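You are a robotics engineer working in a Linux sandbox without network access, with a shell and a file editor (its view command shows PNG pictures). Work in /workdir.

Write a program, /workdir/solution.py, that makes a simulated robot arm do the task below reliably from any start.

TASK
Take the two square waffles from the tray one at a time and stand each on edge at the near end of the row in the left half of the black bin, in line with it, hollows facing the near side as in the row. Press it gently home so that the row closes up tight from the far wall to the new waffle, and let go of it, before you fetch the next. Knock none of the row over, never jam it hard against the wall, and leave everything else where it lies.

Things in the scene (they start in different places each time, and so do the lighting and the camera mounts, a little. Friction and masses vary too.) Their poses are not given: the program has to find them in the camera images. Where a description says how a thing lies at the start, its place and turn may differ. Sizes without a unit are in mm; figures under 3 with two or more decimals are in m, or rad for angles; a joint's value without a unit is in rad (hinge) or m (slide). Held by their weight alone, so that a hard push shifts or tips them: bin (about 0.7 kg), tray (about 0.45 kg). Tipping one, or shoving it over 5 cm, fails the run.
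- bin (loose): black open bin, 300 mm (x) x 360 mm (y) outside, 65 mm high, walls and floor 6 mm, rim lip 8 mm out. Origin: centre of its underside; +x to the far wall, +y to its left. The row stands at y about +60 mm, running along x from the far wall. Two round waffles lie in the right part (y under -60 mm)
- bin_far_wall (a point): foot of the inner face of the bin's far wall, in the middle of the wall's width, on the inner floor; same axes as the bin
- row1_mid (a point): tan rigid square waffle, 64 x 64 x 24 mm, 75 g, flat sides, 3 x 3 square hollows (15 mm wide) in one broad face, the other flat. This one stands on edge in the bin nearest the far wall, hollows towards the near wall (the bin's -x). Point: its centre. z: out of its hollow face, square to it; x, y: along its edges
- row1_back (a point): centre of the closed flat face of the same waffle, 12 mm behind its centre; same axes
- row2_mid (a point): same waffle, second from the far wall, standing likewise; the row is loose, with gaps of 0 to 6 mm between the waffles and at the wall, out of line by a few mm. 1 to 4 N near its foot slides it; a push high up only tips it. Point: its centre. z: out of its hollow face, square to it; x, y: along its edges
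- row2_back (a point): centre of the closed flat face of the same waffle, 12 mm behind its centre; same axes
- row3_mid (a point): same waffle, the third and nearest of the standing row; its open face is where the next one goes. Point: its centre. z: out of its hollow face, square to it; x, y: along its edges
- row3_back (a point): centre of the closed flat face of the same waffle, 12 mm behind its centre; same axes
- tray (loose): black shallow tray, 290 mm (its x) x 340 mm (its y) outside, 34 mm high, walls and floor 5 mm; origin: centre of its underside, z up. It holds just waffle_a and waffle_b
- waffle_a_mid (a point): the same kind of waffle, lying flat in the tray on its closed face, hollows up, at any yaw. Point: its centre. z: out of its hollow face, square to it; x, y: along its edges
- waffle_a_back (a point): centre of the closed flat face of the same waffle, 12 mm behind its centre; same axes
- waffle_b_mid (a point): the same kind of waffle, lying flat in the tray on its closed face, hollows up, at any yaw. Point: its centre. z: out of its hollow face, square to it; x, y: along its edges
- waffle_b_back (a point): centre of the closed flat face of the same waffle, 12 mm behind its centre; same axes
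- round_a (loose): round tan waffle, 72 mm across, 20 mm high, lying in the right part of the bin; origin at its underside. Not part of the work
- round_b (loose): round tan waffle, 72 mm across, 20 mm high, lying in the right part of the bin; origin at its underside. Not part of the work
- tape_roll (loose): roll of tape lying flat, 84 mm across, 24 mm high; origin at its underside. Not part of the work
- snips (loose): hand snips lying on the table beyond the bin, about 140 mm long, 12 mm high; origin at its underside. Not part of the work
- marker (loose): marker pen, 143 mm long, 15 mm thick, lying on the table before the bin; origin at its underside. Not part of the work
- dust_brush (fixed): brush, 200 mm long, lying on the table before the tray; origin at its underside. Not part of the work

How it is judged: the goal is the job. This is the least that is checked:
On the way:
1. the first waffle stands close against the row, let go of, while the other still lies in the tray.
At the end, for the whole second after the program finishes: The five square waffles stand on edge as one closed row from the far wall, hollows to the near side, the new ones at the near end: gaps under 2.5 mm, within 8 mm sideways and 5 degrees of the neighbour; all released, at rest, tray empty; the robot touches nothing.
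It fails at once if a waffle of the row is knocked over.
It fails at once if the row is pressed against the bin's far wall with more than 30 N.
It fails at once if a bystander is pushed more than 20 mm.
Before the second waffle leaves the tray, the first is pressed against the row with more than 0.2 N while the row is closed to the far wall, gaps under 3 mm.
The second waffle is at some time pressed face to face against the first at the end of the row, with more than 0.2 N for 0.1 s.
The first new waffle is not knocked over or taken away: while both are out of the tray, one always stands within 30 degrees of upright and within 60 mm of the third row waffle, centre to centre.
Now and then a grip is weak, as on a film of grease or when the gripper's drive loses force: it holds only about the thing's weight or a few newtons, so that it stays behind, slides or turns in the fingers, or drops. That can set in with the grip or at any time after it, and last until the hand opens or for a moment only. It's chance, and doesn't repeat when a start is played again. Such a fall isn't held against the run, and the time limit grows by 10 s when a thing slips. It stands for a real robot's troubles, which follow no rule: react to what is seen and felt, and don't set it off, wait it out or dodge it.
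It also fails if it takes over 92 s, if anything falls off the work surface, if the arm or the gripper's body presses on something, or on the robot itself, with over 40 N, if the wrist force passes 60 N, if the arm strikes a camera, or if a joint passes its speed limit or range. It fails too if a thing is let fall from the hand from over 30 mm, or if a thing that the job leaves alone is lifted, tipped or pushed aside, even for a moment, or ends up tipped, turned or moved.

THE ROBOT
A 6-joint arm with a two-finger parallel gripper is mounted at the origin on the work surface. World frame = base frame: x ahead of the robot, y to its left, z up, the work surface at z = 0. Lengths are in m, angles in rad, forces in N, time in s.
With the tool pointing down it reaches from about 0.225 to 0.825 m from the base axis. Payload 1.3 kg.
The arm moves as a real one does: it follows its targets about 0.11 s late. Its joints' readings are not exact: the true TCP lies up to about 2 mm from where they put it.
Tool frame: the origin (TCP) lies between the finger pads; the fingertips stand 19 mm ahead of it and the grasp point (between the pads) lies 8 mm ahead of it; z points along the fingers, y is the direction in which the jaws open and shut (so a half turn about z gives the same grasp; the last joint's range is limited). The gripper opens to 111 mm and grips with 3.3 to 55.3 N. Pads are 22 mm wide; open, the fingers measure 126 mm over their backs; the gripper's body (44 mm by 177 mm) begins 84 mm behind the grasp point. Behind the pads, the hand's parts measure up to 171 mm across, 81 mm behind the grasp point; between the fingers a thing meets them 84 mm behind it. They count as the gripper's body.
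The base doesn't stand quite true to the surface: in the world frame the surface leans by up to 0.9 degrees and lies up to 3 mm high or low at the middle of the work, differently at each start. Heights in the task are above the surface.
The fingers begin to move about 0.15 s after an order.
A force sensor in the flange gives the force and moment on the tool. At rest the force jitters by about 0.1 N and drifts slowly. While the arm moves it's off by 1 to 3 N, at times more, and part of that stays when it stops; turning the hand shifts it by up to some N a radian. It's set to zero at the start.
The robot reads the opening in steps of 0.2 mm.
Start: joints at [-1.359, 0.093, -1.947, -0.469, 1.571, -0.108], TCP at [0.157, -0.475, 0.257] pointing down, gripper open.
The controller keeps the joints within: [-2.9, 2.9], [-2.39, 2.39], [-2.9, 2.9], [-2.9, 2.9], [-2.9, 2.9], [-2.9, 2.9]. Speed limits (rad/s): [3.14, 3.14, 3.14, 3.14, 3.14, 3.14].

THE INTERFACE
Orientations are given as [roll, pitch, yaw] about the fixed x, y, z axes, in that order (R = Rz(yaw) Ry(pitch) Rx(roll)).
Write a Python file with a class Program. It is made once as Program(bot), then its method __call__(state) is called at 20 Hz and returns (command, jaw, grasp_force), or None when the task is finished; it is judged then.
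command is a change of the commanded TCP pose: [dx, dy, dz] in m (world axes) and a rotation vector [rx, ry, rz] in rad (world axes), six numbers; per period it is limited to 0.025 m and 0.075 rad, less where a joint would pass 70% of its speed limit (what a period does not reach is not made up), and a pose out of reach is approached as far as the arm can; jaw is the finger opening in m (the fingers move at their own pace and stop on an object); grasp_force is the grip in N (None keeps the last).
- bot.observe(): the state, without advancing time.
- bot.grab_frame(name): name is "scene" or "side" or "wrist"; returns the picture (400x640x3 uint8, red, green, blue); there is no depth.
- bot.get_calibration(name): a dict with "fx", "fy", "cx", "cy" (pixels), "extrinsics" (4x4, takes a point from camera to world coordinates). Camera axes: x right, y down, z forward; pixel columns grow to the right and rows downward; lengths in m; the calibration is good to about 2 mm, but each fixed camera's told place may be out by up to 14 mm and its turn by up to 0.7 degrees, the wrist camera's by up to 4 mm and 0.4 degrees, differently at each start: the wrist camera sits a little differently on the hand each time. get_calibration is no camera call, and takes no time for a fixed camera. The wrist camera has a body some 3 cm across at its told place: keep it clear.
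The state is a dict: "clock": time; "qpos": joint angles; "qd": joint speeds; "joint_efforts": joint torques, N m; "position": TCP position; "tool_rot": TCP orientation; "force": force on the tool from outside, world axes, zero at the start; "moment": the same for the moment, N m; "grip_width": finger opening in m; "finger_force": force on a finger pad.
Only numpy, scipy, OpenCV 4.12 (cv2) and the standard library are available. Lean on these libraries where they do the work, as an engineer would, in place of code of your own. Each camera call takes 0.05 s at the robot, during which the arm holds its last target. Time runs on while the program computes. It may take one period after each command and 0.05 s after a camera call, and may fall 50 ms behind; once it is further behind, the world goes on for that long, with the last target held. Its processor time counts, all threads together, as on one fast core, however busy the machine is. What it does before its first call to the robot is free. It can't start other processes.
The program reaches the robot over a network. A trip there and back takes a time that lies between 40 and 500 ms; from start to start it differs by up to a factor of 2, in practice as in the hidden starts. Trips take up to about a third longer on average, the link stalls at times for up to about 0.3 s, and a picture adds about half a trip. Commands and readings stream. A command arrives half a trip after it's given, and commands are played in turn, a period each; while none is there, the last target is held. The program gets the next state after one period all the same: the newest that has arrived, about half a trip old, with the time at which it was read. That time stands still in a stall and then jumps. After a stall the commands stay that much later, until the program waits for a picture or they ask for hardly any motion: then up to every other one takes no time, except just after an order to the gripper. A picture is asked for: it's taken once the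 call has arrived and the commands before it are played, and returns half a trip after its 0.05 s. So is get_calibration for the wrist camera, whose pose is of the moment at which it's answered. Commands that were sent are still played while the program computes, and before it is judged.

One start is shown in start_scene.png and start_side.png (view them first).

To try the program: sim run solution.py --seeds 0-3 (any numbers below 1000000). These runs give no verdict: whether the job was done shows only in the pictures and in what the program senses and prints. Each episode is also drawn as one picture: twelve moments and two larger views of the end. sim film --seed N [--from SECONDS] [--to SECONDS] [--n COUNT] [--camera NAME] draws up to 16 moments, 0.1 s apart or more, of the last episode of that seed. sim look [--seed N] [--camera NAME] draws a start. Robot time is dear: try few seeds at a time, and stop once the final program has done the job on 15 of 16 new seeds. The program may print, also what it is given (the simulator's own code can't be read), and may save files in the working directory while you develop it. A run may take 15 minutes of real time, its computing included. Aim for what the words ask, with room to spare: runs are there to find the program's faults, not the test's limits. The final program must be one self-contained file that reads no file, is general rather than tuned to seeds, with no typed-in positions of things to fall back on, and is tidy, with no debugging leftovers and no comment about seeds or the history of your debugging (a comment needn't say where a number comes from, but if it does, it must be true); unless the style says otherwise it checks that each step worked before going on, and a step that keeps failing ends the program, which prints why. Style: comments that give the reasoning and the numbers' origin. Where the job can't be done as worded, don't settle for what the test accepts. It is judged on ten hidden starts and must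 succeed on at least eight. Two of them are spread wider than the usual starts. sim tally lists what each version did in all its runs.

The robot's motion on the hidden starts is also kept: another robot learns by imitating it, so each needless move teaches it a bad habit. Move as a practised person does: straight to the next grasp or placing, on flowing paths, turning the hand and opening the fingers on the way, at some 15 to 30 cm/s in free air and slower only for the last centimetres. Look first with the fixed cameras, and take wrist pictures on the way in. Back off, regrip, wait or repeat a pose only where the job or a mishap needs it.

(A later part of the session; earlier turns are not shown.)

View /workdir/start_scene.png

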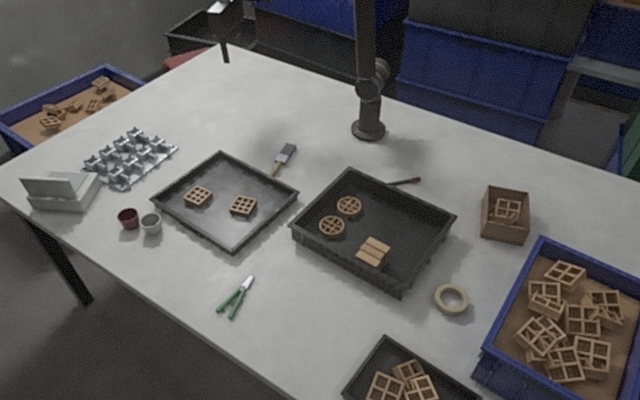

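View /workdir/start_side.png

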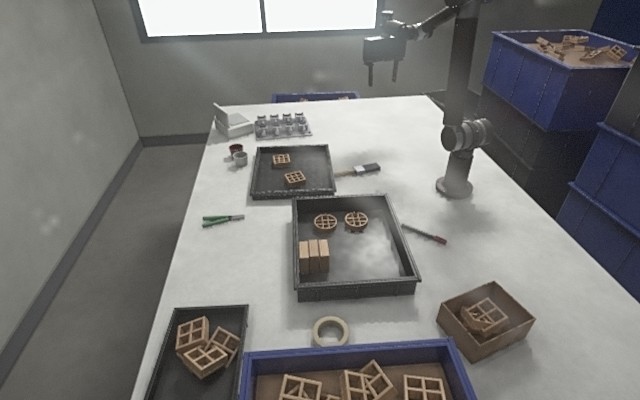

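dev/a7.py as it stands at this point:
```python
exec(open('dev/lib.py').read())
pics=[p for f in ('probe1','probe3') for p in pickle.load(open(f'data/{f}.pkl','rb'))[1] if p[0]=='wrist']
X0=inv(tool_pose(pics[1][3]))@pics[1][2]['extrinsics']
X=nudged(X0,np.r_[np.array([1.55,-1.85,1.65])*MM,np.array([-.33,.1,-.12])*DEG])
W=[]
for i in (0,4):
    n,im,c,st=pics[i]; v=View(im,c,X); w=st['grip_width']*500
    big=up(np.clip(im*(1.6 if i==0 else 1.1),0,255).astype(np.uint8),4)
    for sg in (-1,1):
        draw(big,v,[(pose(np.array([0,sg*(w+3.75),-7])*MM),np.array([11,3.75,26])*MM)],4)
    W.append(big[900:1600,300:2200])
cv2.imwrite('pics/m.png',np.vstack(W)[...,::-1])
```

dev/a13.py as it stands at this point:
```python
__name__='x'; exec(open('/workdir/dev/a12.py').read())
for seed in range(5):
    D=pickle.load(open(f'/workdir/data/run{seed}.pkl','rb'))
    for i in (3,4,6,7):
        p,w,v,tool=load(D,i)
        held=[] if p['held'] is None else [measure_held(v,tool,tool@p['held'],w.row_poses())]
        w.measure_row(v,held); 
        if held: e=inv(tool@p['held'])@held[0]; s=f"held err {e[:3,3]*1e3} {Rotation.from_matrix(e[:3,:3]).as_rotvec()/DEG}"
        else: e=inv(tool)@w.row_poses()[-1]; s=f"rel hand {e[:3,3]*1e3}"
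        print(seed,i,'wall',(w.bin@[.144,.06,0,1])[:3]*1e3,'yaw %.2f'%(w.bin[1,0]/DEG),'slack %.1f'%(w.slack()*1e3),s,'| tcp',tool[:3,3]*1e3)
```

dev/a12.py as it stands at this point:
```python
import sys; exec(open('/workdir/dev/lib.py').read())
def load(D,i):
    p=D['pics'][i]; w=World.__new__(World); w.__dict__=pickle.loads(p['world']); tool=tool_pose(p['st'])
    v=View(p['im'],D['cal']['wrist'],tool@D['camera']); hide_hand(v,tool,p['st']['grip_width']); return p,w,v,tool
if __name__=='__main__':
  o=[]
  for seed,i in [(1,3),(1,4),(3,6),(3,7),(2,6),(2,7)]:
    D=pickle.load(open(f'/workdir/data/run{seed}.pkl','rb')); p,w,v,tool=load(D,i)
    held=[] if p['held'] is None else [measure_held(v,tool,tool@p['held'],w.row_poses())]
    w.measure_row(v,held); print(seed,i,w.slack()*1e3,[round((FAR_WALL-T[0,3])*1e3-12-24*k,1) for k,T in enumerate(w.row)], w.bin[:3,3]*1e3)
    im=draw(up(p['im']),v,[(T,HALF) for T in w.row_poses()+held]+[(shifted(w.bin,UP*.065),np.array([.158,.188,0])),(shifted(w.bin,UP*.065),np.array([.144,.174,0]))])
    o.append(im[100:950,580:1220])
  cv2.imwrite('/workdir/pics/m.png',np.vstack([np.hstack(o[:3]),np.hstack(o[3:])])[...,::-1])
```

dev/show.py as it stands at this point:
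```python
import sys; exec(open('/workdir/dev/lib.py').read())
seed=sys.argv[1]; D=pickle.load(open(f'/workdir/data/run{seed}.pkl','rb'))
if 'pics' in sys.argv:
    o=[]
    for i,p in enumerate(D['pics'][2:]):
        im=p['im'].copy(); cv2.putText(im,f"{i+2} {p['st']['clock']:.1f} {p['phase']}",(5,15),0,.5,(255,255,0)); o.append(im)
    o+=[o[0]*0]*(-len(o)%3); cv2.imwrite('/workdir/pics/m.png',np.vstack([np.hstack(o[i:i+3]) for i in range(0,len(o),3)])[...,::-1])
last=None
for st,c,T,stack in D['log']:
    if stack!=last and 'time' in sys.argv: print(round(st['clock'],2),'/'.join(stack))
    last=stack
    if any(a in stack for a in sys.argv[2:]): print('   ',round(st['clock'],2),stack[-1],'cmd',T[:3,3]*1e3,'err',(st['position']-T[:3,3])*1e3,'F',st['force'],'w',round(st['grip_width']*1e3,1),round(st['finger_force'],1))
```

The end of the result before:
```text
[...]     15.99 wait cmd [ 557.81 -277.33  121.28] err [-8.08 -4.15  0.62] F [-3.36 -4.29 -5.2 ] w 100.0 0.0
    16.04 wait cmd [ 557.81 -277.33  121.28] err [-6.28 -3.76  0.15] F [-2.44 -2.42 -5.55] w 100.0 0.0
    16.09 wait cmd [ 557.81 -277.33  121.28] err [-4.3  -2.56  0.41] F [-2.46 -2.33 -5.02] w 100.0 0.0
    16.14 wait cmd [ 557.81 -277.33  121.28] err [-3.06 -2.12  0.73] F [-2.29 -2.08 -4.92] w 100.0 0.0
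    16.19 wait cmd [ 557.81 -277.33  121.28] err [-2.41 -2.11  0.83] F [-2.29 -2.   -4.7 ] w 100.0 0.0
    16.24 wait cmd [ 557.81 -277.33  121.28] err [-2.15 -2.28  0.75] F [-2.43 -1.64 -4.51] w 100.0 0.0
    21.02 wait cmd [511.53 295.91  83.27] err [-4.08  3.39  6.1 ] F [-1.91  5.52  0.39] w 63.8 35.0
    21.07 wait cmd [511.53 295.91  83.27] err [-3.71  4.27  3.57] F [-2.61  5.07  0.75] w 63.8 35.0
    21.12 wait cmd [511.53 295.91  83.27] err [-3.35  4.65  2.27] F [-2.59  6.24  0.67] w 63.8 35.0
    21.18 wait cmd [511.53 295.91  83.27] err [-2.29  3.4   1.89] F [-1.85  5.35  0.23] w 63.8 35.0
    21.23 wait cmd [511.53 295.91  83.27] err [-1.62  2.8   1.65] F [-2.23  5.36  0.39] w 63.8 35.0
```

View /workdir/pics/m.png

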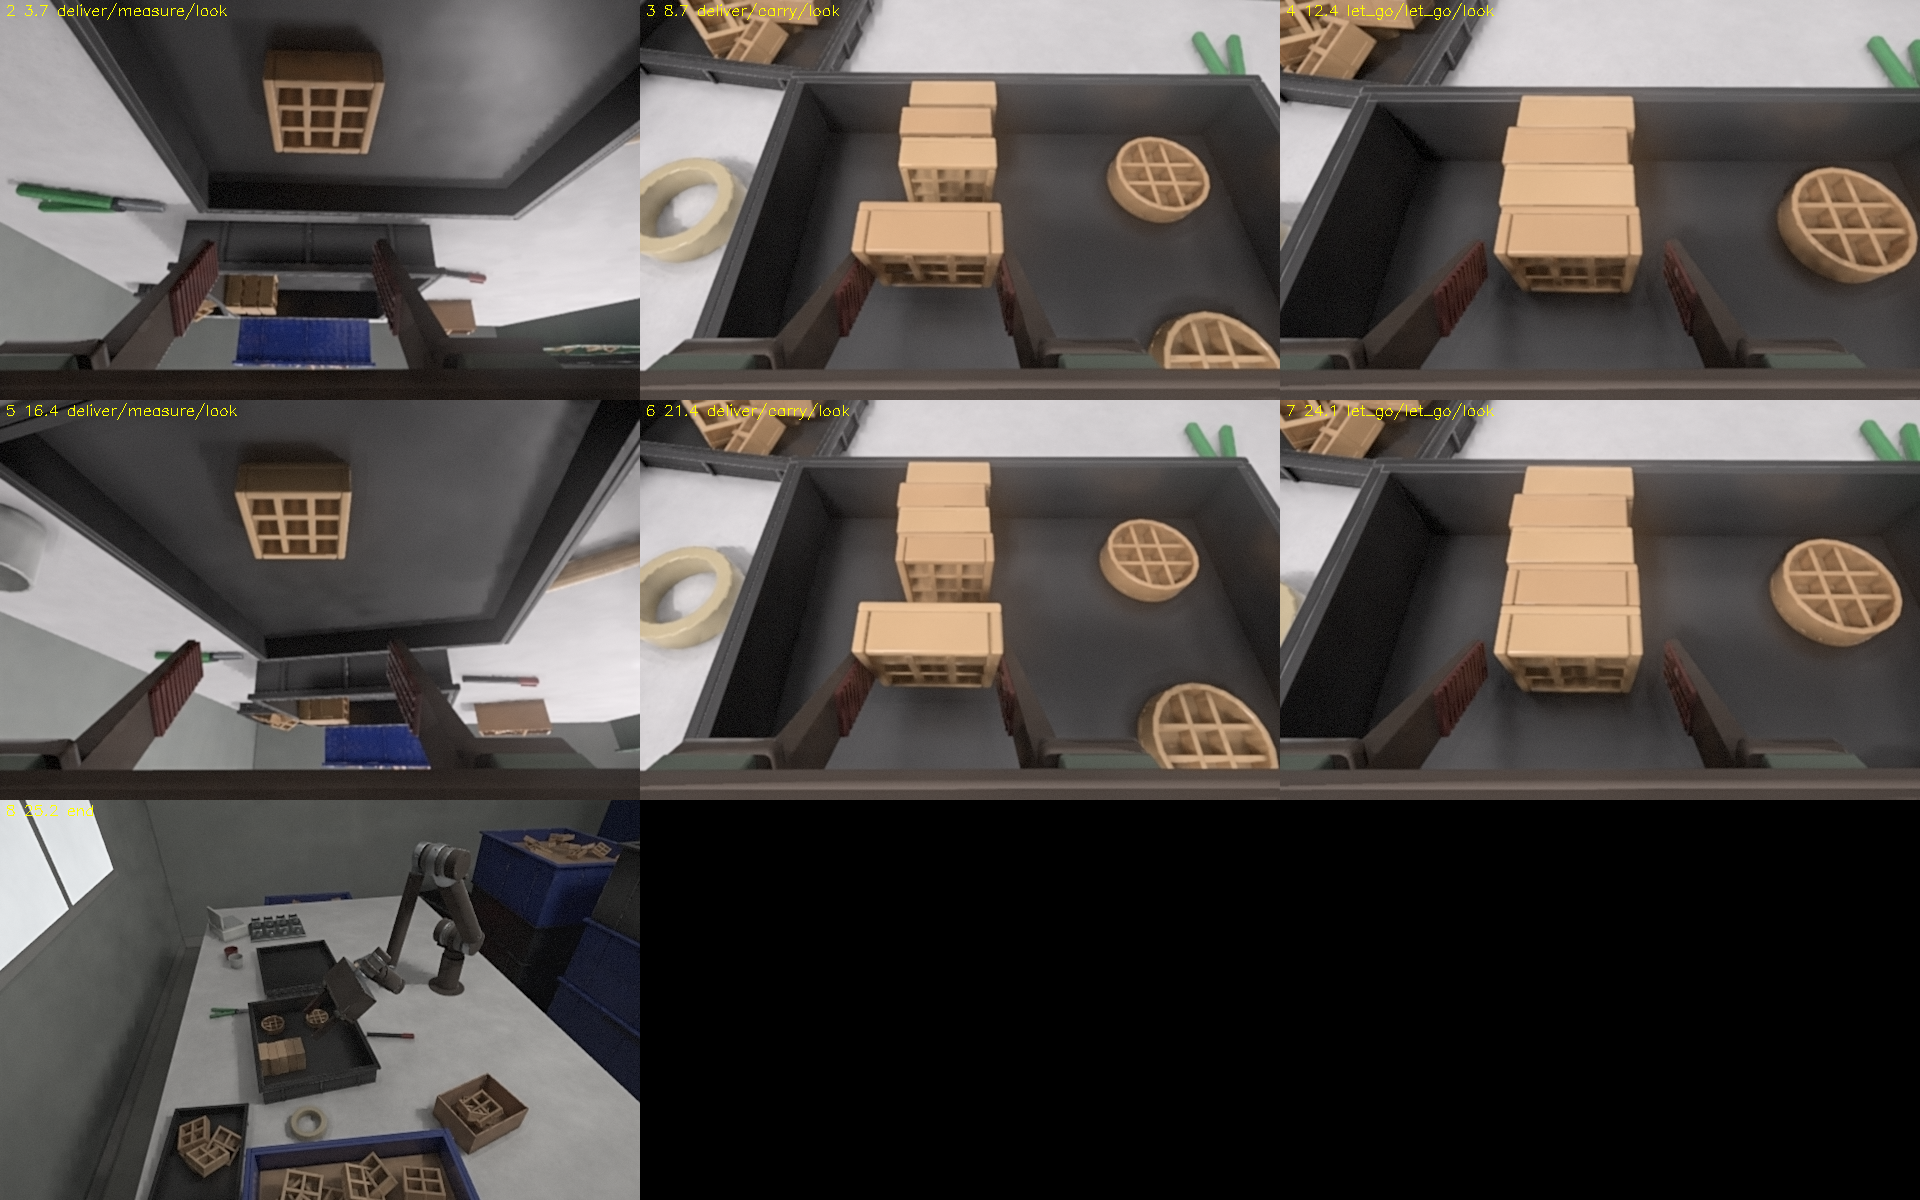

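```bash
cd /workdir; python3 - <<'E'
exec(open('dev/lib.py').read())
np.set_printoptions(precision=1)
D=pickle.load(open('data/run3.pkl','rb'))
for st,c,T,stack in D['log']:
    if 8.0<st['clock']<12.8: print(round(st['clock'],2),stack[-2:],(st['position']-T[:3,3])*1e3,'qerr',(st['qpos']-inverse(T))*1e3,'q',(inverse(T)-inverse(D['log'][200][2]))*1e3,round(st['grip_width']*1e3))
for s in range(5):
  D=pickle.load(open(f'data/run{s}.pkl','rb')); L=D['log']; t=np.array([l[0]['clock'] for l in L])
  for i in (2,3,5,6):
    st=D['pics'][i]['st']; k=np.searchsorted(t,st['clock']-1e-6)-1
    print(s,i,round(st['clock']-t[k],2),'dq',(st['qpos']-L[k][0]['qpos'])*1e3,'qd',st['qd']*1e3,'next',(L[k+2][0]['qpos']-st['qpos'])*1e3)
E
```

```text
8.15 ['press', 'move'] [-1.   0.3  1.2] qerr [ 0.9 -4.2 -3.2  1.5  1.  -0.4] q [  58.1 -126.3 -194.6  -51.7  -28.1   41.4] 64
8.2 ['press', 'move'] [-3.5  0.5  4.1] qerr [  3.3 -13.6 -11.4   3.3   0.7   0.5] q [  55.8 -116.8 -186.3  -53.6  -27.9   40.6] 64
8.25 ['press', 'move'] [-8.   0.8  9.1] qerr [  7.5 -30.1 -26.4   6.2  -0.1   2.2] q [  51.7 -100.1 -171.2  -56.7  -27.4   39. ] 64
8.3 ['press', 'move'] [-13.1   1.3  15. ] qerr [ 12.3 -48.7 -43.4   8.6  -1.2   4.2] q [  46.8  -80.2 -152.7  -59.8  -26.8   37.1] 64
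8.35 ['press', 'move'] [-17.2   2.1  19.7] qerr [ 17.1 -63.  -57.1   9.6  -2.6   6.5] q [  42.1  -61.2 -134.5  -62.3  -25.8   34.7] 64
8.4 ['press', 'move'] [-19.5   3.5  21.8] qerr [ 21.5 -68.5 -63.1   9.   -4.9  10.1] q [  37.6  -45.8 -119.3  -63.7  -23.2   31.1] 64
8.45 ['press', 'move'] [-19.8   4.4  20.8] qerr [ 23.3 -65.3 -62.6   7.   -6.7  12.3] q [  33.6  -33.7 -106.1  -63.6  -20.8   27.8] 64
8.5 ['press', 'move'] [-18.7   3.8  17.6] qerr [ 22.3 -55.8 -58.4   2.8  -9.4  13.4] q [ 30.  -25.2 -94.2 -61.2 -18.6  24.8] 64
8.55 ['press', 'move'] [-17.2   3.2  13.4] qerr [ 20.3 -43.9 -52.4  -2.7 -10.3  13.5] q [ 26.7 -19.7 -84.  -57.5 -16.6  22.1] 64
8.6 ['press', 'move'] [-15.6   2.6   9.2] qerr [ 18.  -32.2 -46.   -7.8 -10.   12.7] q [ 24.  -16.  -75.4 -53.3 -14.9  19.8] 64
8.65 ['press', 'move'] [-13.8   1.8   5.8] qerr [ 15.2 -22.4 -39.7 -11.7  -8.8  11.2] q [ 21.7 -13.5 -68.4 -49.3 -13.4  17.9] 64
8.7 ['press', 'move'] [-11.7   1.    3.8] qerr [ 12.  -15.1 -33.6 -15.5  -7.7   9.7] q [ 19.8 -11.8 -62.6 -45.7 -12.3  16.3] 64
8.75 ['press', 'move'] [-9.3 -0.   3.1] qerr [  8.6 -10.2 -27.8 -18.3  -6.8   8.3] q [ 18.3 -10.7 -57.8 -42.5 -11.3  15.1] 64
8.8 ['press', 'move'] [-7.1 -1.2  2.3] qerr [  5.   -7.2 -22.8 -17.1  -5.8   7. ] q [ 16.9  -9.7 -53.7 -39.7 -10.5  14. ] 64
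8.85 ['press', 'move'] [-5.1 -2.7  1.4] qerr [  1.3  -4.9 -18.5 -14.6  -5.    5.7] q [ 16.   -9.2 -50.8 -37.5  -9.9  13.2] 64
8.9 ['press', 'move'] [-3.9 -3.3  1.1] qerr [ -0.2  -3.6 -15.4 -12.9  -5.8   4.8] q [ 15.   -8.6 -47.8 -35.4  -9.3  12.4] 64
8.95 ['deliver', 'press'] [-3.6 -1.8  0.8] qerr [  0.8  -2.8 -12.7 -11.1  -2.9   4. ] q [ 14.2  -8.2 -45.3 -33.5  -8.8  11.7] 64
9.0 ['deliver', 'press'] [-3.5 -0.9  0.6] qerr [  1.9  -2.3 -11.2  -9.8  -2.7   3.5] q [ 13.4  -7.8 -42.9 -31.7  -8.3  11. ] 64
9.05 ['deliver', 'press'] [-3.4 -0.5  0.5] qerr [  2.3  -2.1 -10.3  -9.   -2.5   3.2] q [ 12.6  -7.4 -40.4 -29.8  -7.8  10.4] 64
9.1 ['deliver', 'press'] [-3.3 -0.4  0.4] qerr [ 2.5 -1.9 -9.9 -8.4 -2.7  3. ] q [ 11.8  -7.  -38.  -28.   -7.3   9.7] 64
9.15 ['deliver', 'press'] [-3.4 -0.2  0.3] qerr [ 2.8 -1.8 -9.8 -8.  -2.5  2.9] q [ 11.   -6.5 -35.5 -26.2  -6.8   9.1] 64
9.2 ['deliver', 'press'] [-3.4  0.   0.3] qerr [ 3.  -1.9 -9.7 -7.8 -2.4  2.8] q [ 10.2  -6.1 -33.  -24.3  -6.3   8.4] 64
9.25 ['deliver', 'press'] [-3.5  0.2  0.2] qerr [ 3.3 -1.8 -9.7 -7.6 -2.4  2.8] q [  9.4  -5.6 -30.5 -22.5  -5.9   7.8] 64
9.3 ['deliver', 'press'] [-3.5  0.3  0.2] qerr [ 3.4 -1.8 -9.5 -7.4 -2.4  2.7] q [  8.7  -5.2 -28.2 -20.8  -5.4   7.2] 64
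9.35 ['deliver', 'press'] [-3.3  0.3  0.1] qerr [ 3.3 -1.7 -8.9 -6.9 -2.3  2.6] q [  8.1  -4.9 -26.3 -19.3  -5.    6.7] 64
9.4 ['deliver', 'press'] [-3.1  0.3  0.1] qerr [ 3.1 -1.5 -8.2 -6.2 -2.1  2.4] q [  7.6  -4.6 -24.6 -18.1  -4.7   6.2] 64
9.45 ['deliver', 'press'] [-2.8  0.3  0.1] qerr [ 2.8 -1.4 -7.4 -5.6 -2.   2.1] q [  7.1  -4.3 -23.2 -17.   -4.4   5.9] 64
9.5 ['deliver', 'press'] [-2.5  0.4  0.1] qerr [ 2.7 -1.2 -6.4 -4.7 -1.6  1.8] q [  6.7  -4.1 -21.9 -16.2  -4.2   5.5] 64
9.55 ['deliver', 'press'] [-2.1  0.4  0. ] qerr [ 2.4 -1.  -5.5 -4.  -1.2  1.6] q [  6.4  -3.9 -20.9 -15.4  -4.    5.3] 64
9.6 ['deliver', 'press'] [-1.8  0.4  0. ] qerr [ 2.1 -0.9 -4.6 -3.3 -1.1  1.3] q [  6.1  -3.8 -20.  -14.7  -3.8   5.1] 64
9.65 ['deliver', 'press'] [-1.6  0.4  0. ] qerr [ 1.9 -0.8 -3.9 -2.9 -0.9  1.2] q [  5.9  -3.6 -19.2 -14.1  -3.7   4.8] 64
9.7 ['deliver', 'press'] [-1.4  0.4  0.1] qerr [ 1.7 -0.7 -3.4 -2.5 -0.9  1.1] q [  5.6  -3.4 -18.4 -13.5  -3.5   4.6] 64
9.75 ['deliver', 'press'] [-1.3  0.4  0.1] qerr [ 1.7 -0.7 -3.2 -2.4 -0.7  0.9] q [  5.4  -3.3 -17.6 -12.9  -3.3   4.4] 64
9.8 ['deliver', 'press'] [-1.4  0.5  0. ] qerr [ 1.9 -0.7 -3.3 -2.3 -1.1  1.1] q [  5.1  -3.1 -16.7 -12.3  -3.2   4.2] 64
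9.85 ['deliver', 'press'] [-1.5  0.5 -0.1] qerr [ 2.2 -0.6 -3.3 -2.1 -1.6  1.1] q [  4.8  -3.  -15.9 -11.7  -3.    4. ] 64
9.9 ['deliver', 'press'] [-1.6  0.7 -0.1] qerr [ 2.4 -0.5 -3.3 -2.  -1.6  1. ] q [  4.6  -2.8 -15.1 -11.1  -2.9   3.8] 64
9.95 ['deliver', 'press'] [-1.6  0.7 -0.1] qerr [ 2.4 -0.5 -3.3 -2.  -1.3  0.9] q [  4.3  -2.7 -14.2 -10.5  -2.7   3.6] 64
10.0 ['deliver', 'press'] [-1.5  0.7 -0.1] qerr [ 2.3 -0.5 -3.1 -2.  -0.9  0.9] q [  4.1  -2.5 -13.4  -9.8  -2.5   3.4] 64
10.05 ['deliver', 'press'] [-1.5  0.7 -0.1] qerr [ 2.2 -0.5 -3.1 -1.9 -0.7  0.9] q [  3.8  -2.4 -12.6  -9.2  -2.4   3.1] 64
10.1 ['deliver', 'press'] [-1.5  0.8 -0.1] qerr [ 2.4 -0.5 -3.1 -2.  -0.9  0.8] q [  3.6  -2.2 -11.7  -8.6  -2.2   2.9] 64
10.15 ['deliver', 'press'] [-1.6  0.9 -0.1] qerr [ 2.7 -0.5 -3.1 -2.  -1.2  1. ] q [  3.3  -2.1 -10.9  -8.   -2.1   2.7] 64
10.2 ['deliver', 'press'] [-1.6  1.  -0.1] qerr [ 2.8 -0.5 -3.1 -2.  -1.3  1.1] q [  3.1  -1.9 -10.   -7.4  -1.9   2.5] 64
10.25 ['deliver', 'press'] [-1.7  1.  -0.1] qerr [ 2.9 -0.5 -3.2 -2.  -1.3  1.1] q [ 2.8 -1.7 -9.2 -6.8 -1.7  2.3] 64
10.3 ['deliver', 'press'] [-1.7  1.1 -0.1] qerr [ 3.  -0.5 -3.2 -2.  -1.4  1.3] q [ 2.5 -1.6 -8.4 -6.1 -1.6  2.1] 64
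10.35 ['deliver', 'press'] [-1.7  1.1 -0.1] qerr [ 3.1 -0.5 -3.2 -2.  -1.3  1.3] q [ 2.3 -1.4 -7.5 -5.5 -1.4  1.9] 64
10.4 ['deliver', 'press'] [-1.7  1.2 -0.1] qerr [ 3.1 -0.5 -3.1 -2.  -1.1  1.1] q [ 2.  -1.3 -6.7 -4.9 -1.3  1.7] 64
10.45 ['deliver', 'press'] [-1.7  1.3 -0.1] qerr [ 3.1 -0.5 -3.1 -1.9 -1.   1.1] q [ 1.8 -1.1 -5.9 -4.3 -1.1  1.5] 64
10.5 ['deliver', 'press'] [-1.7  1.3 -0.1] qerr [ 3.2 -0.5 -3.  -2.  -1.   1. ] q [ 1.5 -1.  -5.  -3.7 -0.9  1.3] 64
10.55 ['deliver', 'press'] [-1.7  1.4 -0.1] qerr [ 3.3 -0.5 -3.  -1.9 -1.1  1.1] q [ 1.3 -0.8 -4.2 -3.1 -0.8  1. ] 64
10.6 ['deliver', 'press'] [-1.8  1.4 -0.1] qerr [ 3.4 -0.5 -3.  -2.  -1.   1. ] q [ 1.  -0.6 -3.4 -2.5 -0.6  0.8] 64
10.65 ['deliver', 'press'] [-1.8  1.5 -0.1] qerr [ 3.5 -0.5 -3.  -2.  -1.   1. ] q [ 0.8 -0.5 -2.5 -1.8 -0.5  0.6] 64
10.7 ['deliver', 'press'] [-1.8  1.5 -0.1] qerr [ 3.5 -0.5 -3.  -2.  -1.   1. ] q [ 0.5 -0.3 -1.7 -1.2 -0.3  0.4] 64
10.75 ['deliver', 'press'] [-1.9  1.6 -0.1] qerr [ 3.6 -0.6 -3.2 -2.1 -1.   1. ] q [ 0.3 -0.2 -0.8 -0.6 -0.2  0.2] 64
10.8 ['deliver', 'press'] [-2.1  1.6 -0. ] qerr [ 3.9 -0.8 -3.9 -2.5 -1.3  1.1] q [0. 0. 0. 0. 0. 0.] 64
10.85 ['release', 'wait'] [-2.1  1.6 -0. ] qerr [ 3.8 -0.9 -3.8 -2.3 -0.9  1. ] q [0. 0. 0. 0. 0. 0.] 64
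10.9 ['release', 'wait'] [-1.8  1.6 -0. ] qerr [ 3.6 -0.7 -3.  -1.6 -0.8  1.2] q [0. 0. 0. 0. 0. 0.] 64
10.95 ['release', 'wait'] [-1.4  1.5 -0.1] qerr [ 3.  -0.6 -2.1 -0.9 -0.   1.9] q [0. 0. 0. 0. 0. 0.] 64
11.0 ['release', 'wait'] [-1.2  1.5 -0. ] qerr [ 2.9 -0.5 -1.4 -0.4  0.   2.3] q [0. 0. 0. 0. 0. 0.] 64
11.05 ['release', 'wait'] [-1.1  1.5 -0.1] qerr [ 2.7 -0.4 -1.1 -0.1  0.2  2.4] q [0. 0. 0. 0. 0. 0.] 64
11.1 ['release', 'wait'] [-0.   1.3  0.5] qerr [ 2.  -0.   1.4 -0.  -0.6  1.9] q [0. 0. 0. 0. 0. 0.] 66
11.15 ['release', 'wait'] [1.2 0.2 1.6] qerr [-0.1 -0.5  2.9 -0.8 -1.5  1.6] q [0. 0. 0. 0. 0. 0.] 73
11.2 ['release', 'wait'] [ 1.8 -0.9  1.2] qerr [-2.1 -0.1  3.4 -0.2 -1.2  1.2] q [0. 0. 0. 0. 0. 0.] 80
11.25 ['settle', 'wait'] [ 2.4 -2.   1.3] qerr [-4.  -0.2  3.6  0.1 -0.9  1. ] q [0. 0. 0. 0. 0. 0.] 87
11.3 ['settle', 'wait'] [ 2.9 -3.1  1.4] qerr [-5.8 -0.3  3.5 -0.1 -1.   0.9] q [0. 0. 0. 0. 0. 0.] 95
11.35 ['settle', 'wait'] [ 3.2 -4.1  1.1] qerr [-7.5 -0.1  3.3  0.1 -0.7  0.7] q [0. 0. 0. 0. 0. 0.] 98
11.4 ['settle', 'wait'] [ 3.8 -5.   1.4] qerr [-9.1 -0.3  3.5 -0.1 -0.5  0.6] q [0. 0. 0. 0. 0. 0.] 99
11.45 ['settle', 'wait'] [ 4.  -5.7  1.3] qerr [-10.1  -0.3   3.4   0.1  -1.1   0.5] q [0. 0. 0. 0. 0. 0.] 100
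11.5 ['settle', 'wait'] [ 3.8 -5.4  1.2] qerr [-9.7 -0.2  3.4  0.1 -0.6  0.4] q [0. 0. 0. 0. 0. 0.] 100
11.55 ['settle', 'wait'] [ 3.8 -5.1  1.4] qerr [-9.2 -0.3  3.5 -0.1 -0.6  0.4] q [0. 0. 0. 0. 0. 0.] 100
11.6 ['settle', 'wait'] [ 3.7 -5.1  1.2] qerr [-9.2 -0.2  3.5  0.5 -0.6  0.3] q [0. 0. 0. 0. 0. 0.] 100
11.65 ['settle', 'wait'] [ 3.8 -5.2  1.1] qerr [-9.4 -0.2  3.4  0.6 -0.7  0.3] q [0. 0. 0. 0. 0. 0.] 100
11.7 ['settle', 'wait'] [ 3.8 -5.3  1.2] qerr [-9.5 -0.3  3.5  0.5 -0.7  0.3] q [0. 0. 0. 0. 0. 0.] 100
11.75 ['settle', 'wait'] [ 3.8 -5.3  1.1] qerr [-9.5 -0.2  3.4  0.6 -0.7  0.3] q [0. 0. 0. 0. 0. 0.] 100
11.8 ['settle', 'wait'] [ 3.8 -5.3  1.2] qerr [-9.5 -0.3  3.5  0.6 -0.7  0.3] q [0. 0. 0. 0. 0. 0.] 100
11.85 ['settle', 'wait'] [ 3.8 -5.3  1.2] qerr [-9.5 -0.3  3.5  0.6 -0.7  0.3] q [0. 0. 0. 0. 0. 0.] 100
11.9 ['settle', 'wait'] [ 3.8 -5.3  1.1] qerr [-9.5 -0.2  3.4  0.6 -0.7  0.3] q [0. 0. 0. 0. 0. 0.] 100
11.95 ['settle', 'wait'] [ 3.8 -5.2  1.2] qerr [-9.4 -0.3  3.5  0.5 -0.7 -0. ] q [0. 0. 0. 0. 0. 0.] 100
12.0 ['settle', 'wait'] [ 3.8 -5.3  1.1] qerr [-9.5 -0.2  3.4  0.6 -0.7  0. ] q [0. 0. 0. 0. 0. 0.] 100
12.05 ['settle', 'wait'] [ 3.8 -5.2  1.2] qerr [-9.4 -0.3  3.5  0.6 -0.7  0. ] q [0. 0. 0. 0. 0. 0.] 100
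12.1 ['settle', 'wait'] [ 3.8 -5.2  1.2] qerr [-9.4 -0.3  3.5  0.6 -0.7  0. ] q [0. 0. 0. 0. 0. 0.] 100
12.15 ['settle', 'wait'] [ 3.8 -5.3  1. ] qerr [-9.5  0.   3.5  0.4 -0.8  0. ] q [0. 0. 0. 0. 0. 0.] 100
12.2 ['settle', 'wait'] [ 3.6 -5.4  0.5] qerr [-9.5  0.6  3.4  0.7 -0.8  0. ] q [0. 0. 0. 0. 0. 0.] 100
12.25 ['travel', 'move'] [ 3.7 -5.3  0.4] qerr [-9.5  1.   3.6  0.5 -0.7 -0. ] q [ 0.  -0.2 -0.1  0.1 -0.   0. ] 100
12.68 ['travel', 'move'] [ 3.9 -5.3 -0.4] qerr [-9.6  3.1  4.9 -0.2 -0.6 -0.1] q [ 0.2 -2.2 -1.4  0.8 -0.1  0.1] 100
12.73 ['travel', 'move'] [ 4.4 -5.2 -2.2] qerr [-10.    8.    8.   -2.   -0.3  -0.4] q [ 0.5 -7.1 -4.6  2.7 -0.3  0.4] 100
12.78 ['travel', 'move'] [ 5.4 -5.2 -5.3] qerr [-10.6  16.4  13.3  -5.3  -0.   -0.9] q [  1.1 -15.5  -9.9   5.9  -0.7   0.9] 100
0 2 0.12 dq [ 0.1  2.1  1.4 -0.   1.9  0. ] qd [ 1.3 12.4  8.   0.5 14.2 -0.2] next [-0.1  1.   0.5  0.   0.6 -0. ]
0 3 0.12 dq [ 0.3  1.5  0.7 -0.6 -2.7 -0.3] qd [  3.8  11.5   2.9  -4.1 -18.3  -2. ] next [ 0.5  1.3  0.6 -0.4 -2.6 -0.3]
0 5 0.17 dq [ 0.5  1.4  0.7 -0.8  3.   0. ] qd [-0.8  4.6  3.5 -2.5  8.6  0.3] next [-0.   0.6  0.3 -0.5  1.3  0. ]
0 6 0.12 dq [-0.   1.1  0.4 -0.3 -2.2  0.9] qd [ -0.4   7.8   1.3  -2.6 -16.6   4.4] next [ 0.   1.2  0.4 -0.3 -2.6  1. ]
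1 2 0.13 dq [ 2.1  0.6  0.5 -0.   0.4  0. ] qd [ 0.6  2.2  3.2 -0.3  3.9  0.4] next [-1.3  0.4  0.3 -0.   0.3  0.1]
1 3 0.13 dq [-2.6  1.3  0.4 -0.4 -1.4  0.3] qd [-16.3   5.3   2.8  -3.3  -7.6   2.8] next [-1.9  0.7  0.3 -0.4 -1.1  0.3]
1 5 0.13 dq [ 0.1  1.4  0.8  0.3  2.2 -2.3] qd [ 23.    8.3   3.    1.9  19.7 -12.8] next [ 1.9  0.6  0.3  0.2  1.2 -1. ]
1 6 0.14 dq [ 1.   2.4  1.2 -1.1 -2.9  1.3] qd [  6.7  12.9   4.9  -3.6 -16.9   7.2] next [-2.3  2.   0.7 -0.7 -3.   1.2]
2 2 0.14 dq [1.2 2.8 0.5 1.2 2.9 0.4] qd [15.3 11.9  2.4  1.1 17.6 -0.5] next [ 1.3  1.2  0.   0.   1.7 -0. ]
2 3 0.14 dq [ 0.6  2.3  0.5 -1.1 -2.6  0.1] qd [  4.   11.9   1.3  -4.5 -14.8   0.4] next [ 0.6  1.4  0.2 -0.6 -1.8  0.1]
2 5 0.15 dq [ 1.3  1.8  0.3 -0.7  2.2 -0. ] qd [15.5  7.7 -0.1 -0.6  6.7 -0.6] next [-0.2  0.6  0.1 -0.2  0.5  0. ]
2 6 0.18 dq [-0.   2.9  3.  -1.4 -3.4  2.8] qd [-0.9  9.6 11.7 -3.  -8.9  9.7] next [ 0.1  1.4  1.3 -0.4 -1.8  1.7]
3 2 0.13 dq [ 0.4  0.1 -0.   0.1  2.3  0.1] qd [ 1.8  3.5  0.7  2.4 12.8  0.3] next [ 0.3  0.2 -0.   0.   0.9 -0. ]
3 3 0.16 dq [ 1.3  1.7  1.  -0.8 -2.6  0.9] qd [  5.4   8.1   2.   -3.6 -11.9   4.5] next [ 1.1  1.   0.6 -0.4 -2.   0.5]
3 5 0.13 dq [-2.3  1.1  0.5 -0.5  2.4 -0.8] qd [-15.    5.5   3.6  -2.2  12.9  -6.4] next [-1.9  0.5  0.2 -0.3  1.2 -0.8]
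3 6 0.13 dq [ 1.1  1.3  0.4 -0.4 -2.4  1.5] qd [  7.3   7.9   0.2  -1.7 -14.    7.1] next [ 1.2  1.2  0.3 -0.3 -2.5  1.5]
4 2 0.12 dq [5.1 0.8 0.7 0.5 2.7 0.2] qd [38.4  7.1  2.5 -2.   3.2  1.6] next [2.5 0.5 0.3 0.  0.3 0.1]
4 3 0.15 dq [-2.8  1.2  0.4 -0.6 -1.6 -0. ] qd [-12.5   4.1   0.7  -1.6  -9.2  -1.9] next [-1.6  0.6  0.2 -0.4 -0.9  0.2]
4 5 0.11 dq [-0.7  1.4  0.9 -0.8  2.7 -0. ] qd [ 1.  10.6  5.5 -4.2 13.3  1.1] next [ 0.3  0.9  0.4 -0.5  2.  -0.8]
4 6 0.12 dq [ 0.1  1.9  0.7 -0.7 -2.6  1.7] qd [ -2.8  12.4   4.7  -1.9 -25.6  14.1] next [-0.1  1.6  0.5 -0.3 -2.9  1.7]
```

```bash
cd /workdir; cat > dev/a14.py <<'E'
__name__='x'; exec(open('/workdir/dev/a12.py').read())
D=pickle.load(open('/workdir/data/run1.pkl','rb')); o=[]
for z in (0.01,0.064):
  ch=[]
  for i in (3,6):
    p,w,v,tool=load(D,i)
    X,Y=np.meshgrid(np.arange(.95,.45,-.0006),np.arange(.62,-.05,-.0006),indexing='ij')
    ch.append(sample(v.grey,v.project(np.stack([X,Y,X*0+z],-1))))
  o.append(np.dstack([ch[0],ch[1],ch[1]]).astype(np.uint8))
cv2.imwrite('/workdir/pics/m.png',np.hstack(o)[...,::-1])
E
python3 dev/a14.py
```

View /workdir/pics/m.png

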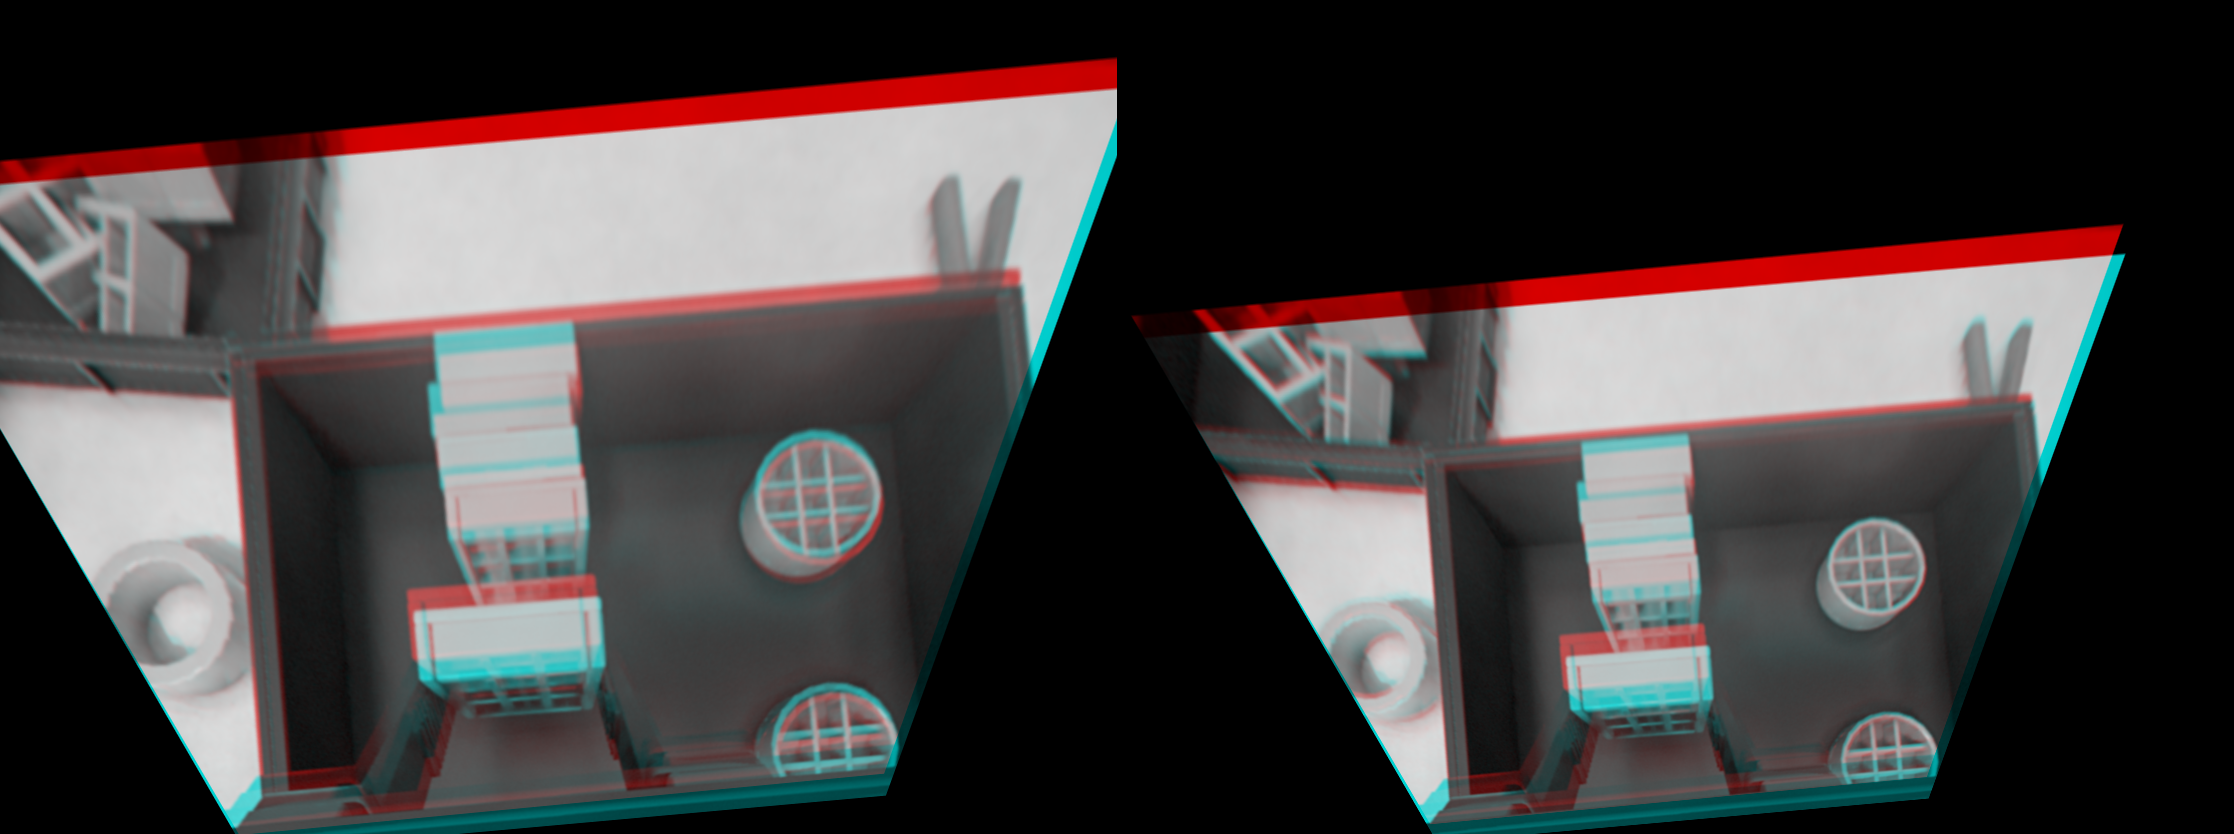

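```bash
cd /workdir; cat > dev/a15.py <<'E'
__name__='x'; exec(open('/workdir/dev/a12.py').read())
for seed in range(5):
    D=pickle.load(open(f'/workdir/data/run{seed}.pkl','rb'))
    for i in (4,7):
        p,w,v,tool=load(D,i); q=p['st']['qpos']; e=link_ends(q); b=turn(2,q[0])[:,1]
        print(seed,i,'tilt %.0f'%(np.arccos(-tool[2,2])/DEG),'wrist1',apply(inv(w.bin),np.array([e[1],e[1]-b*.0537,e[1]-b*.085]))[:,[0,2]].ravel()*1e3,'gaps',Planner(w,D['camera']).distances(tool[None],q[None],.1)[0,:6]*1e3)
D=pickle.load(open(f'/workdir/data/run1.pkl','rb'))
for st,c,T,stack in D['log'][::2]:
    if 10<st['clock']<12.6 or 23<st['clock']<24.2: print(round(st['clock'],2),st['joint_efforts'],st['force'],st['moment'])
E
python3 dev/a15.py; sim film --seed 1 --from 10.5 --to 12 --n 4 --camera side
```

```text
0 4 tilt 41 wrist1 [-188.71  105.6  -159.37  105.6  -142.27  105.6 ] gaps [27.99 18.14 10.62 69.82 97.9  31.53]
0 7 tilt 45 wrist1 [-215.53   90.12 -184.45   90.12 -166.33   90.12] gaps [26.82 17.47  6.48 93.39 95.3  29.45]
1 4 tilt 45 wrist1 [-196.91   84.37 -176.3    84.37 -164.28   84.37] gaps [ 24.92  18.92  -3.36  67.31 112.32  30.62]
1 7 tilt 45 wrist1 [-223.91   84.7  -202.42   84.7  -189.89   84.7 ] gaps [ 24.36  18.36  18.59  94.85 115.3   31.15]
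2 4 tilt 45 wrist1 [-195.39   83.85 -172.35   83.85 -158.91   83.85] gaps [ 31.56  18.18  -6.31  66.95 111.08  27.35]
2 7 tilt 44 wrist1 [-219.38   88.42 -195.25   88.42 -181.18   88.42] gaps [ 32.76  18.83  14.    92.35 111.67  29.01]
3 4 tilt 42 wrist1 [-191.67   99.   -167.82   99.   -153.92   99.  ] gaps [ 28.58  17.56   5.39  66.49 106.75  32.14]
3 7 tilt 45 wrist1 [-217.72   86.72 -192.03   86.72 -177.06   86.72] gaps [ 31.86  19.92  10.37  90.51 114.68  24.97]
4 4 tilt 42 wrist1 [-194.84   99.31 -172.06   99.31 -158.79   99.31] gaps [ 24.03  18.03   7.08  69.93 107.44  33.57]
4 7 tilt 43 wrist1 [-218.13   94.79 -193.33   94.79 -178.87   94.79] gaps [ 25.46  19.46  16.21  92.91 112.27  28.9 ]
10.02 [ -1.8  -10.36   5.43  -1.23  -0.03  -0.12] [-2.56  5.77  0.73] [-0.08  0.47  0.07]
10.12 [ -1.99 -10.33   5.6   -1.18  -0.04  -0.12] [-2.86  5.33  1.39] [-0.08  0.52  0.07]
10.22 [ -1.93 -10.37   5.6   -1.19  -0.06  -0.12] [-2.41  5.25  1.29] [-0.07  0.52  0.08]
10.32 [ -2.13 -10.31   5.8   -1.17  -0.07  -0.13] [-3.23  5.19  1.61] [-0.08  0.57  0.08]
10.42 [ -2.09 -10.3    5.8   -1.15  -0.07  -0.13] [-3.41  5.58  1.55] [-0.09  0.56  0.09]
10.52 [ -2.15 -10.32   5.84  -1.14  -0.08  -0.12] [-3.27  5.41  1.83] [-0.09  0.57  0.11]
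10.62 [ -2.17 -10.34   5.85  -1.16  -0.09  -0.13] [-3.1   5.79  1.53] [-0.06  0.56  0.1 ]
10.72 [ -2.26 -10.31   5.93  -1.12  -0.09  -0.12] [-3.9   5.44  1.79] [-0.08  0.58  0.1 ]
10.82 [ -2.34 -10.27   6.05  -1.11  -0.09  -0.12] [-4.04  5.66  1.9 ] [-0.07  0.63  0.09]
10.92 [ -2.35 -10.29   6.02  -1.11  -0.1   -0.11] [-3.81  5.65  1.89] [-0.08  0.63  0.1 ]
11.02 [ -2.37 -10.3    6.05  -1.12  -0.11  -0.11] [-3.94  5.63  1.95] [-0.05  0.62  0.1 ]
11.12 [ -2.54 -10.19   6.4   -1.09  -0.11  -0.11] [-3.9   5.61  1.99] [-0.07  0.61  0.1 ]
11.22 [ -2.76 -10.27   7.06  -1.11  -0.09  -0.12] [-3.93  5.62  2.22] [-0.06  0.61  0.09]
11.32 [ -2.88 -10.33   7.53  -1.11  -0.08  -0.13] [-4.23  5.68  2.13] [-0.1   0.65  0.09]
11.42 [ -2.82 -10.43   7.48  -1.2   -0.13  -0.12] [-4.5   5.41  1.6 ] [-0.1   0.75  0.08]
11.52 [ -2.86 -10.6    7.56  -1.26  -0.15  -0.1 ] [-4.47  5.16  1.55] [-0.08  0.8   0.09]
11.62 [ -2.88 -10.76   7.61  -1.33  -0.17  -0.13] [-4.89  5.47  0.95] [-0.09  0.84  0.11]
11.72 [ -2.91 -10.92   7.67  -1.39  -0.18  -0.12] [-4.62  5.14  0.79] [-0.1   0.87  0.11]
11.82 [ -2.88 -11.1    7.73  -1.45  -0.19  -0.12] [-4.6   5.4   0.37] [-0.08  0.92  0.1 ]
11.92 [ -2.88 -11.28   7.78  -1.5   -0.21  -0.07] [-4.68  5.49  0.21] [-0.1   0.92  0.11]
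12.02 [ -2.83 -11.44   7.74  -1.54  -0.24  -0.03] [-4.2   5.26  0.03] [-0.09  0.97  0.15]
12.12 [ -2.65 -11.66   7.15  -1.55  -0.14   0.03] [-2.45  4.77  1.64] [-0.15  0.35  0.  ]
12.22 [ -2.12 -11.68   6.51  -1.56  -0.18   0.05] [-2.13  6.04  1.72] [-0.03  0.38  0.08]
12.59 [ -1.21 -11.67   6.55  -1.55  -0.2    0.12] [-2.41  5.95  1.98] [-0.06  0.36  0.08]
23.09 [ -1.8  -10.31   5.3   -1.29  -0.06  -0.12] [-2.61  6.06  0.83] [-0.07  0.5   0.08]
23.19 [ -1.8  -10.34   5.3   -1.29  -0.06  -0.12] [-2.34  5.81  0.94] [-0.07  0.5   0.08]
23.29 [ -1.78 -10.33   5.33  -1.29  -0.06  -0.13] [-2.24  5.67  1.13] [-0.07  0.5   0.09]
23.39 [ -1.8  -10.35   5.33  -1.28  -0.06  -0.12] [-2.48  5.53  0.94] [-0.09  0.5   0.07]
23.49 [ -2.16 -10.16   5.96  -1.18  -0.05  -0.11] [-4.26  4.86  1.89] [-0.15  0.68  0.04]
23.59 [-2.5  -9.91  6.73 -1.05 -0.02 -0.06] [-6.96  4.38  3.22] [-0.27  0.9  -0.04]
23.69 [-2.56 -9.81  6.84 -1.03  0.01 -0.08] [-7.2   4.23  3.29] [-0.29  0.96 -0.05]
23.79 [-2.6  -9.86  6.96 -1.02  0.01 -0.11] [-7.57  4.1   3.5 ] [-0.28  0.96 -0.06]
23.89 [-1.56 -9.92  5.02 -1.16 -0.05 -0.09] [-2.28  5.22  2.14] [-0.09  0.34  0.06]
23.99 [-1.8  -9.78  5.13 -1.14 -0.05 -0.07] [-2.11  6.09  1.53] [-0.09  0.37  0.07]
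picture: /workdir/pics/part_0_1.png
```

```bash
cd /workdir; cat > dev/a16.py <<'E'
exec(open('/workdir/dev/lib.py').read())
im=cv2.imread('pics/part_0_1.png'); print(im.shape)
d=pickle.load(open('data/start5.pkl','rb'))
a=cv2.resize(d['scene'][0][110:250,0:200],None,fx=5,fy=5,interpolation=cv2.INTER_CUBIC); b=cv2.resize(d['side'][0][95:195,195:338],None,fx=7,fy=7,interpolation=cv2.INTER_CUBIC)
cv2.imwrite('pics/m.png',np.hstack([a,b])[...,::-1])
E
python3 dev/a16.py
```

View /workdir/pics/part_0_1.png

View /workdir/pics/m.png

```text
(900, 1200, 3)
```

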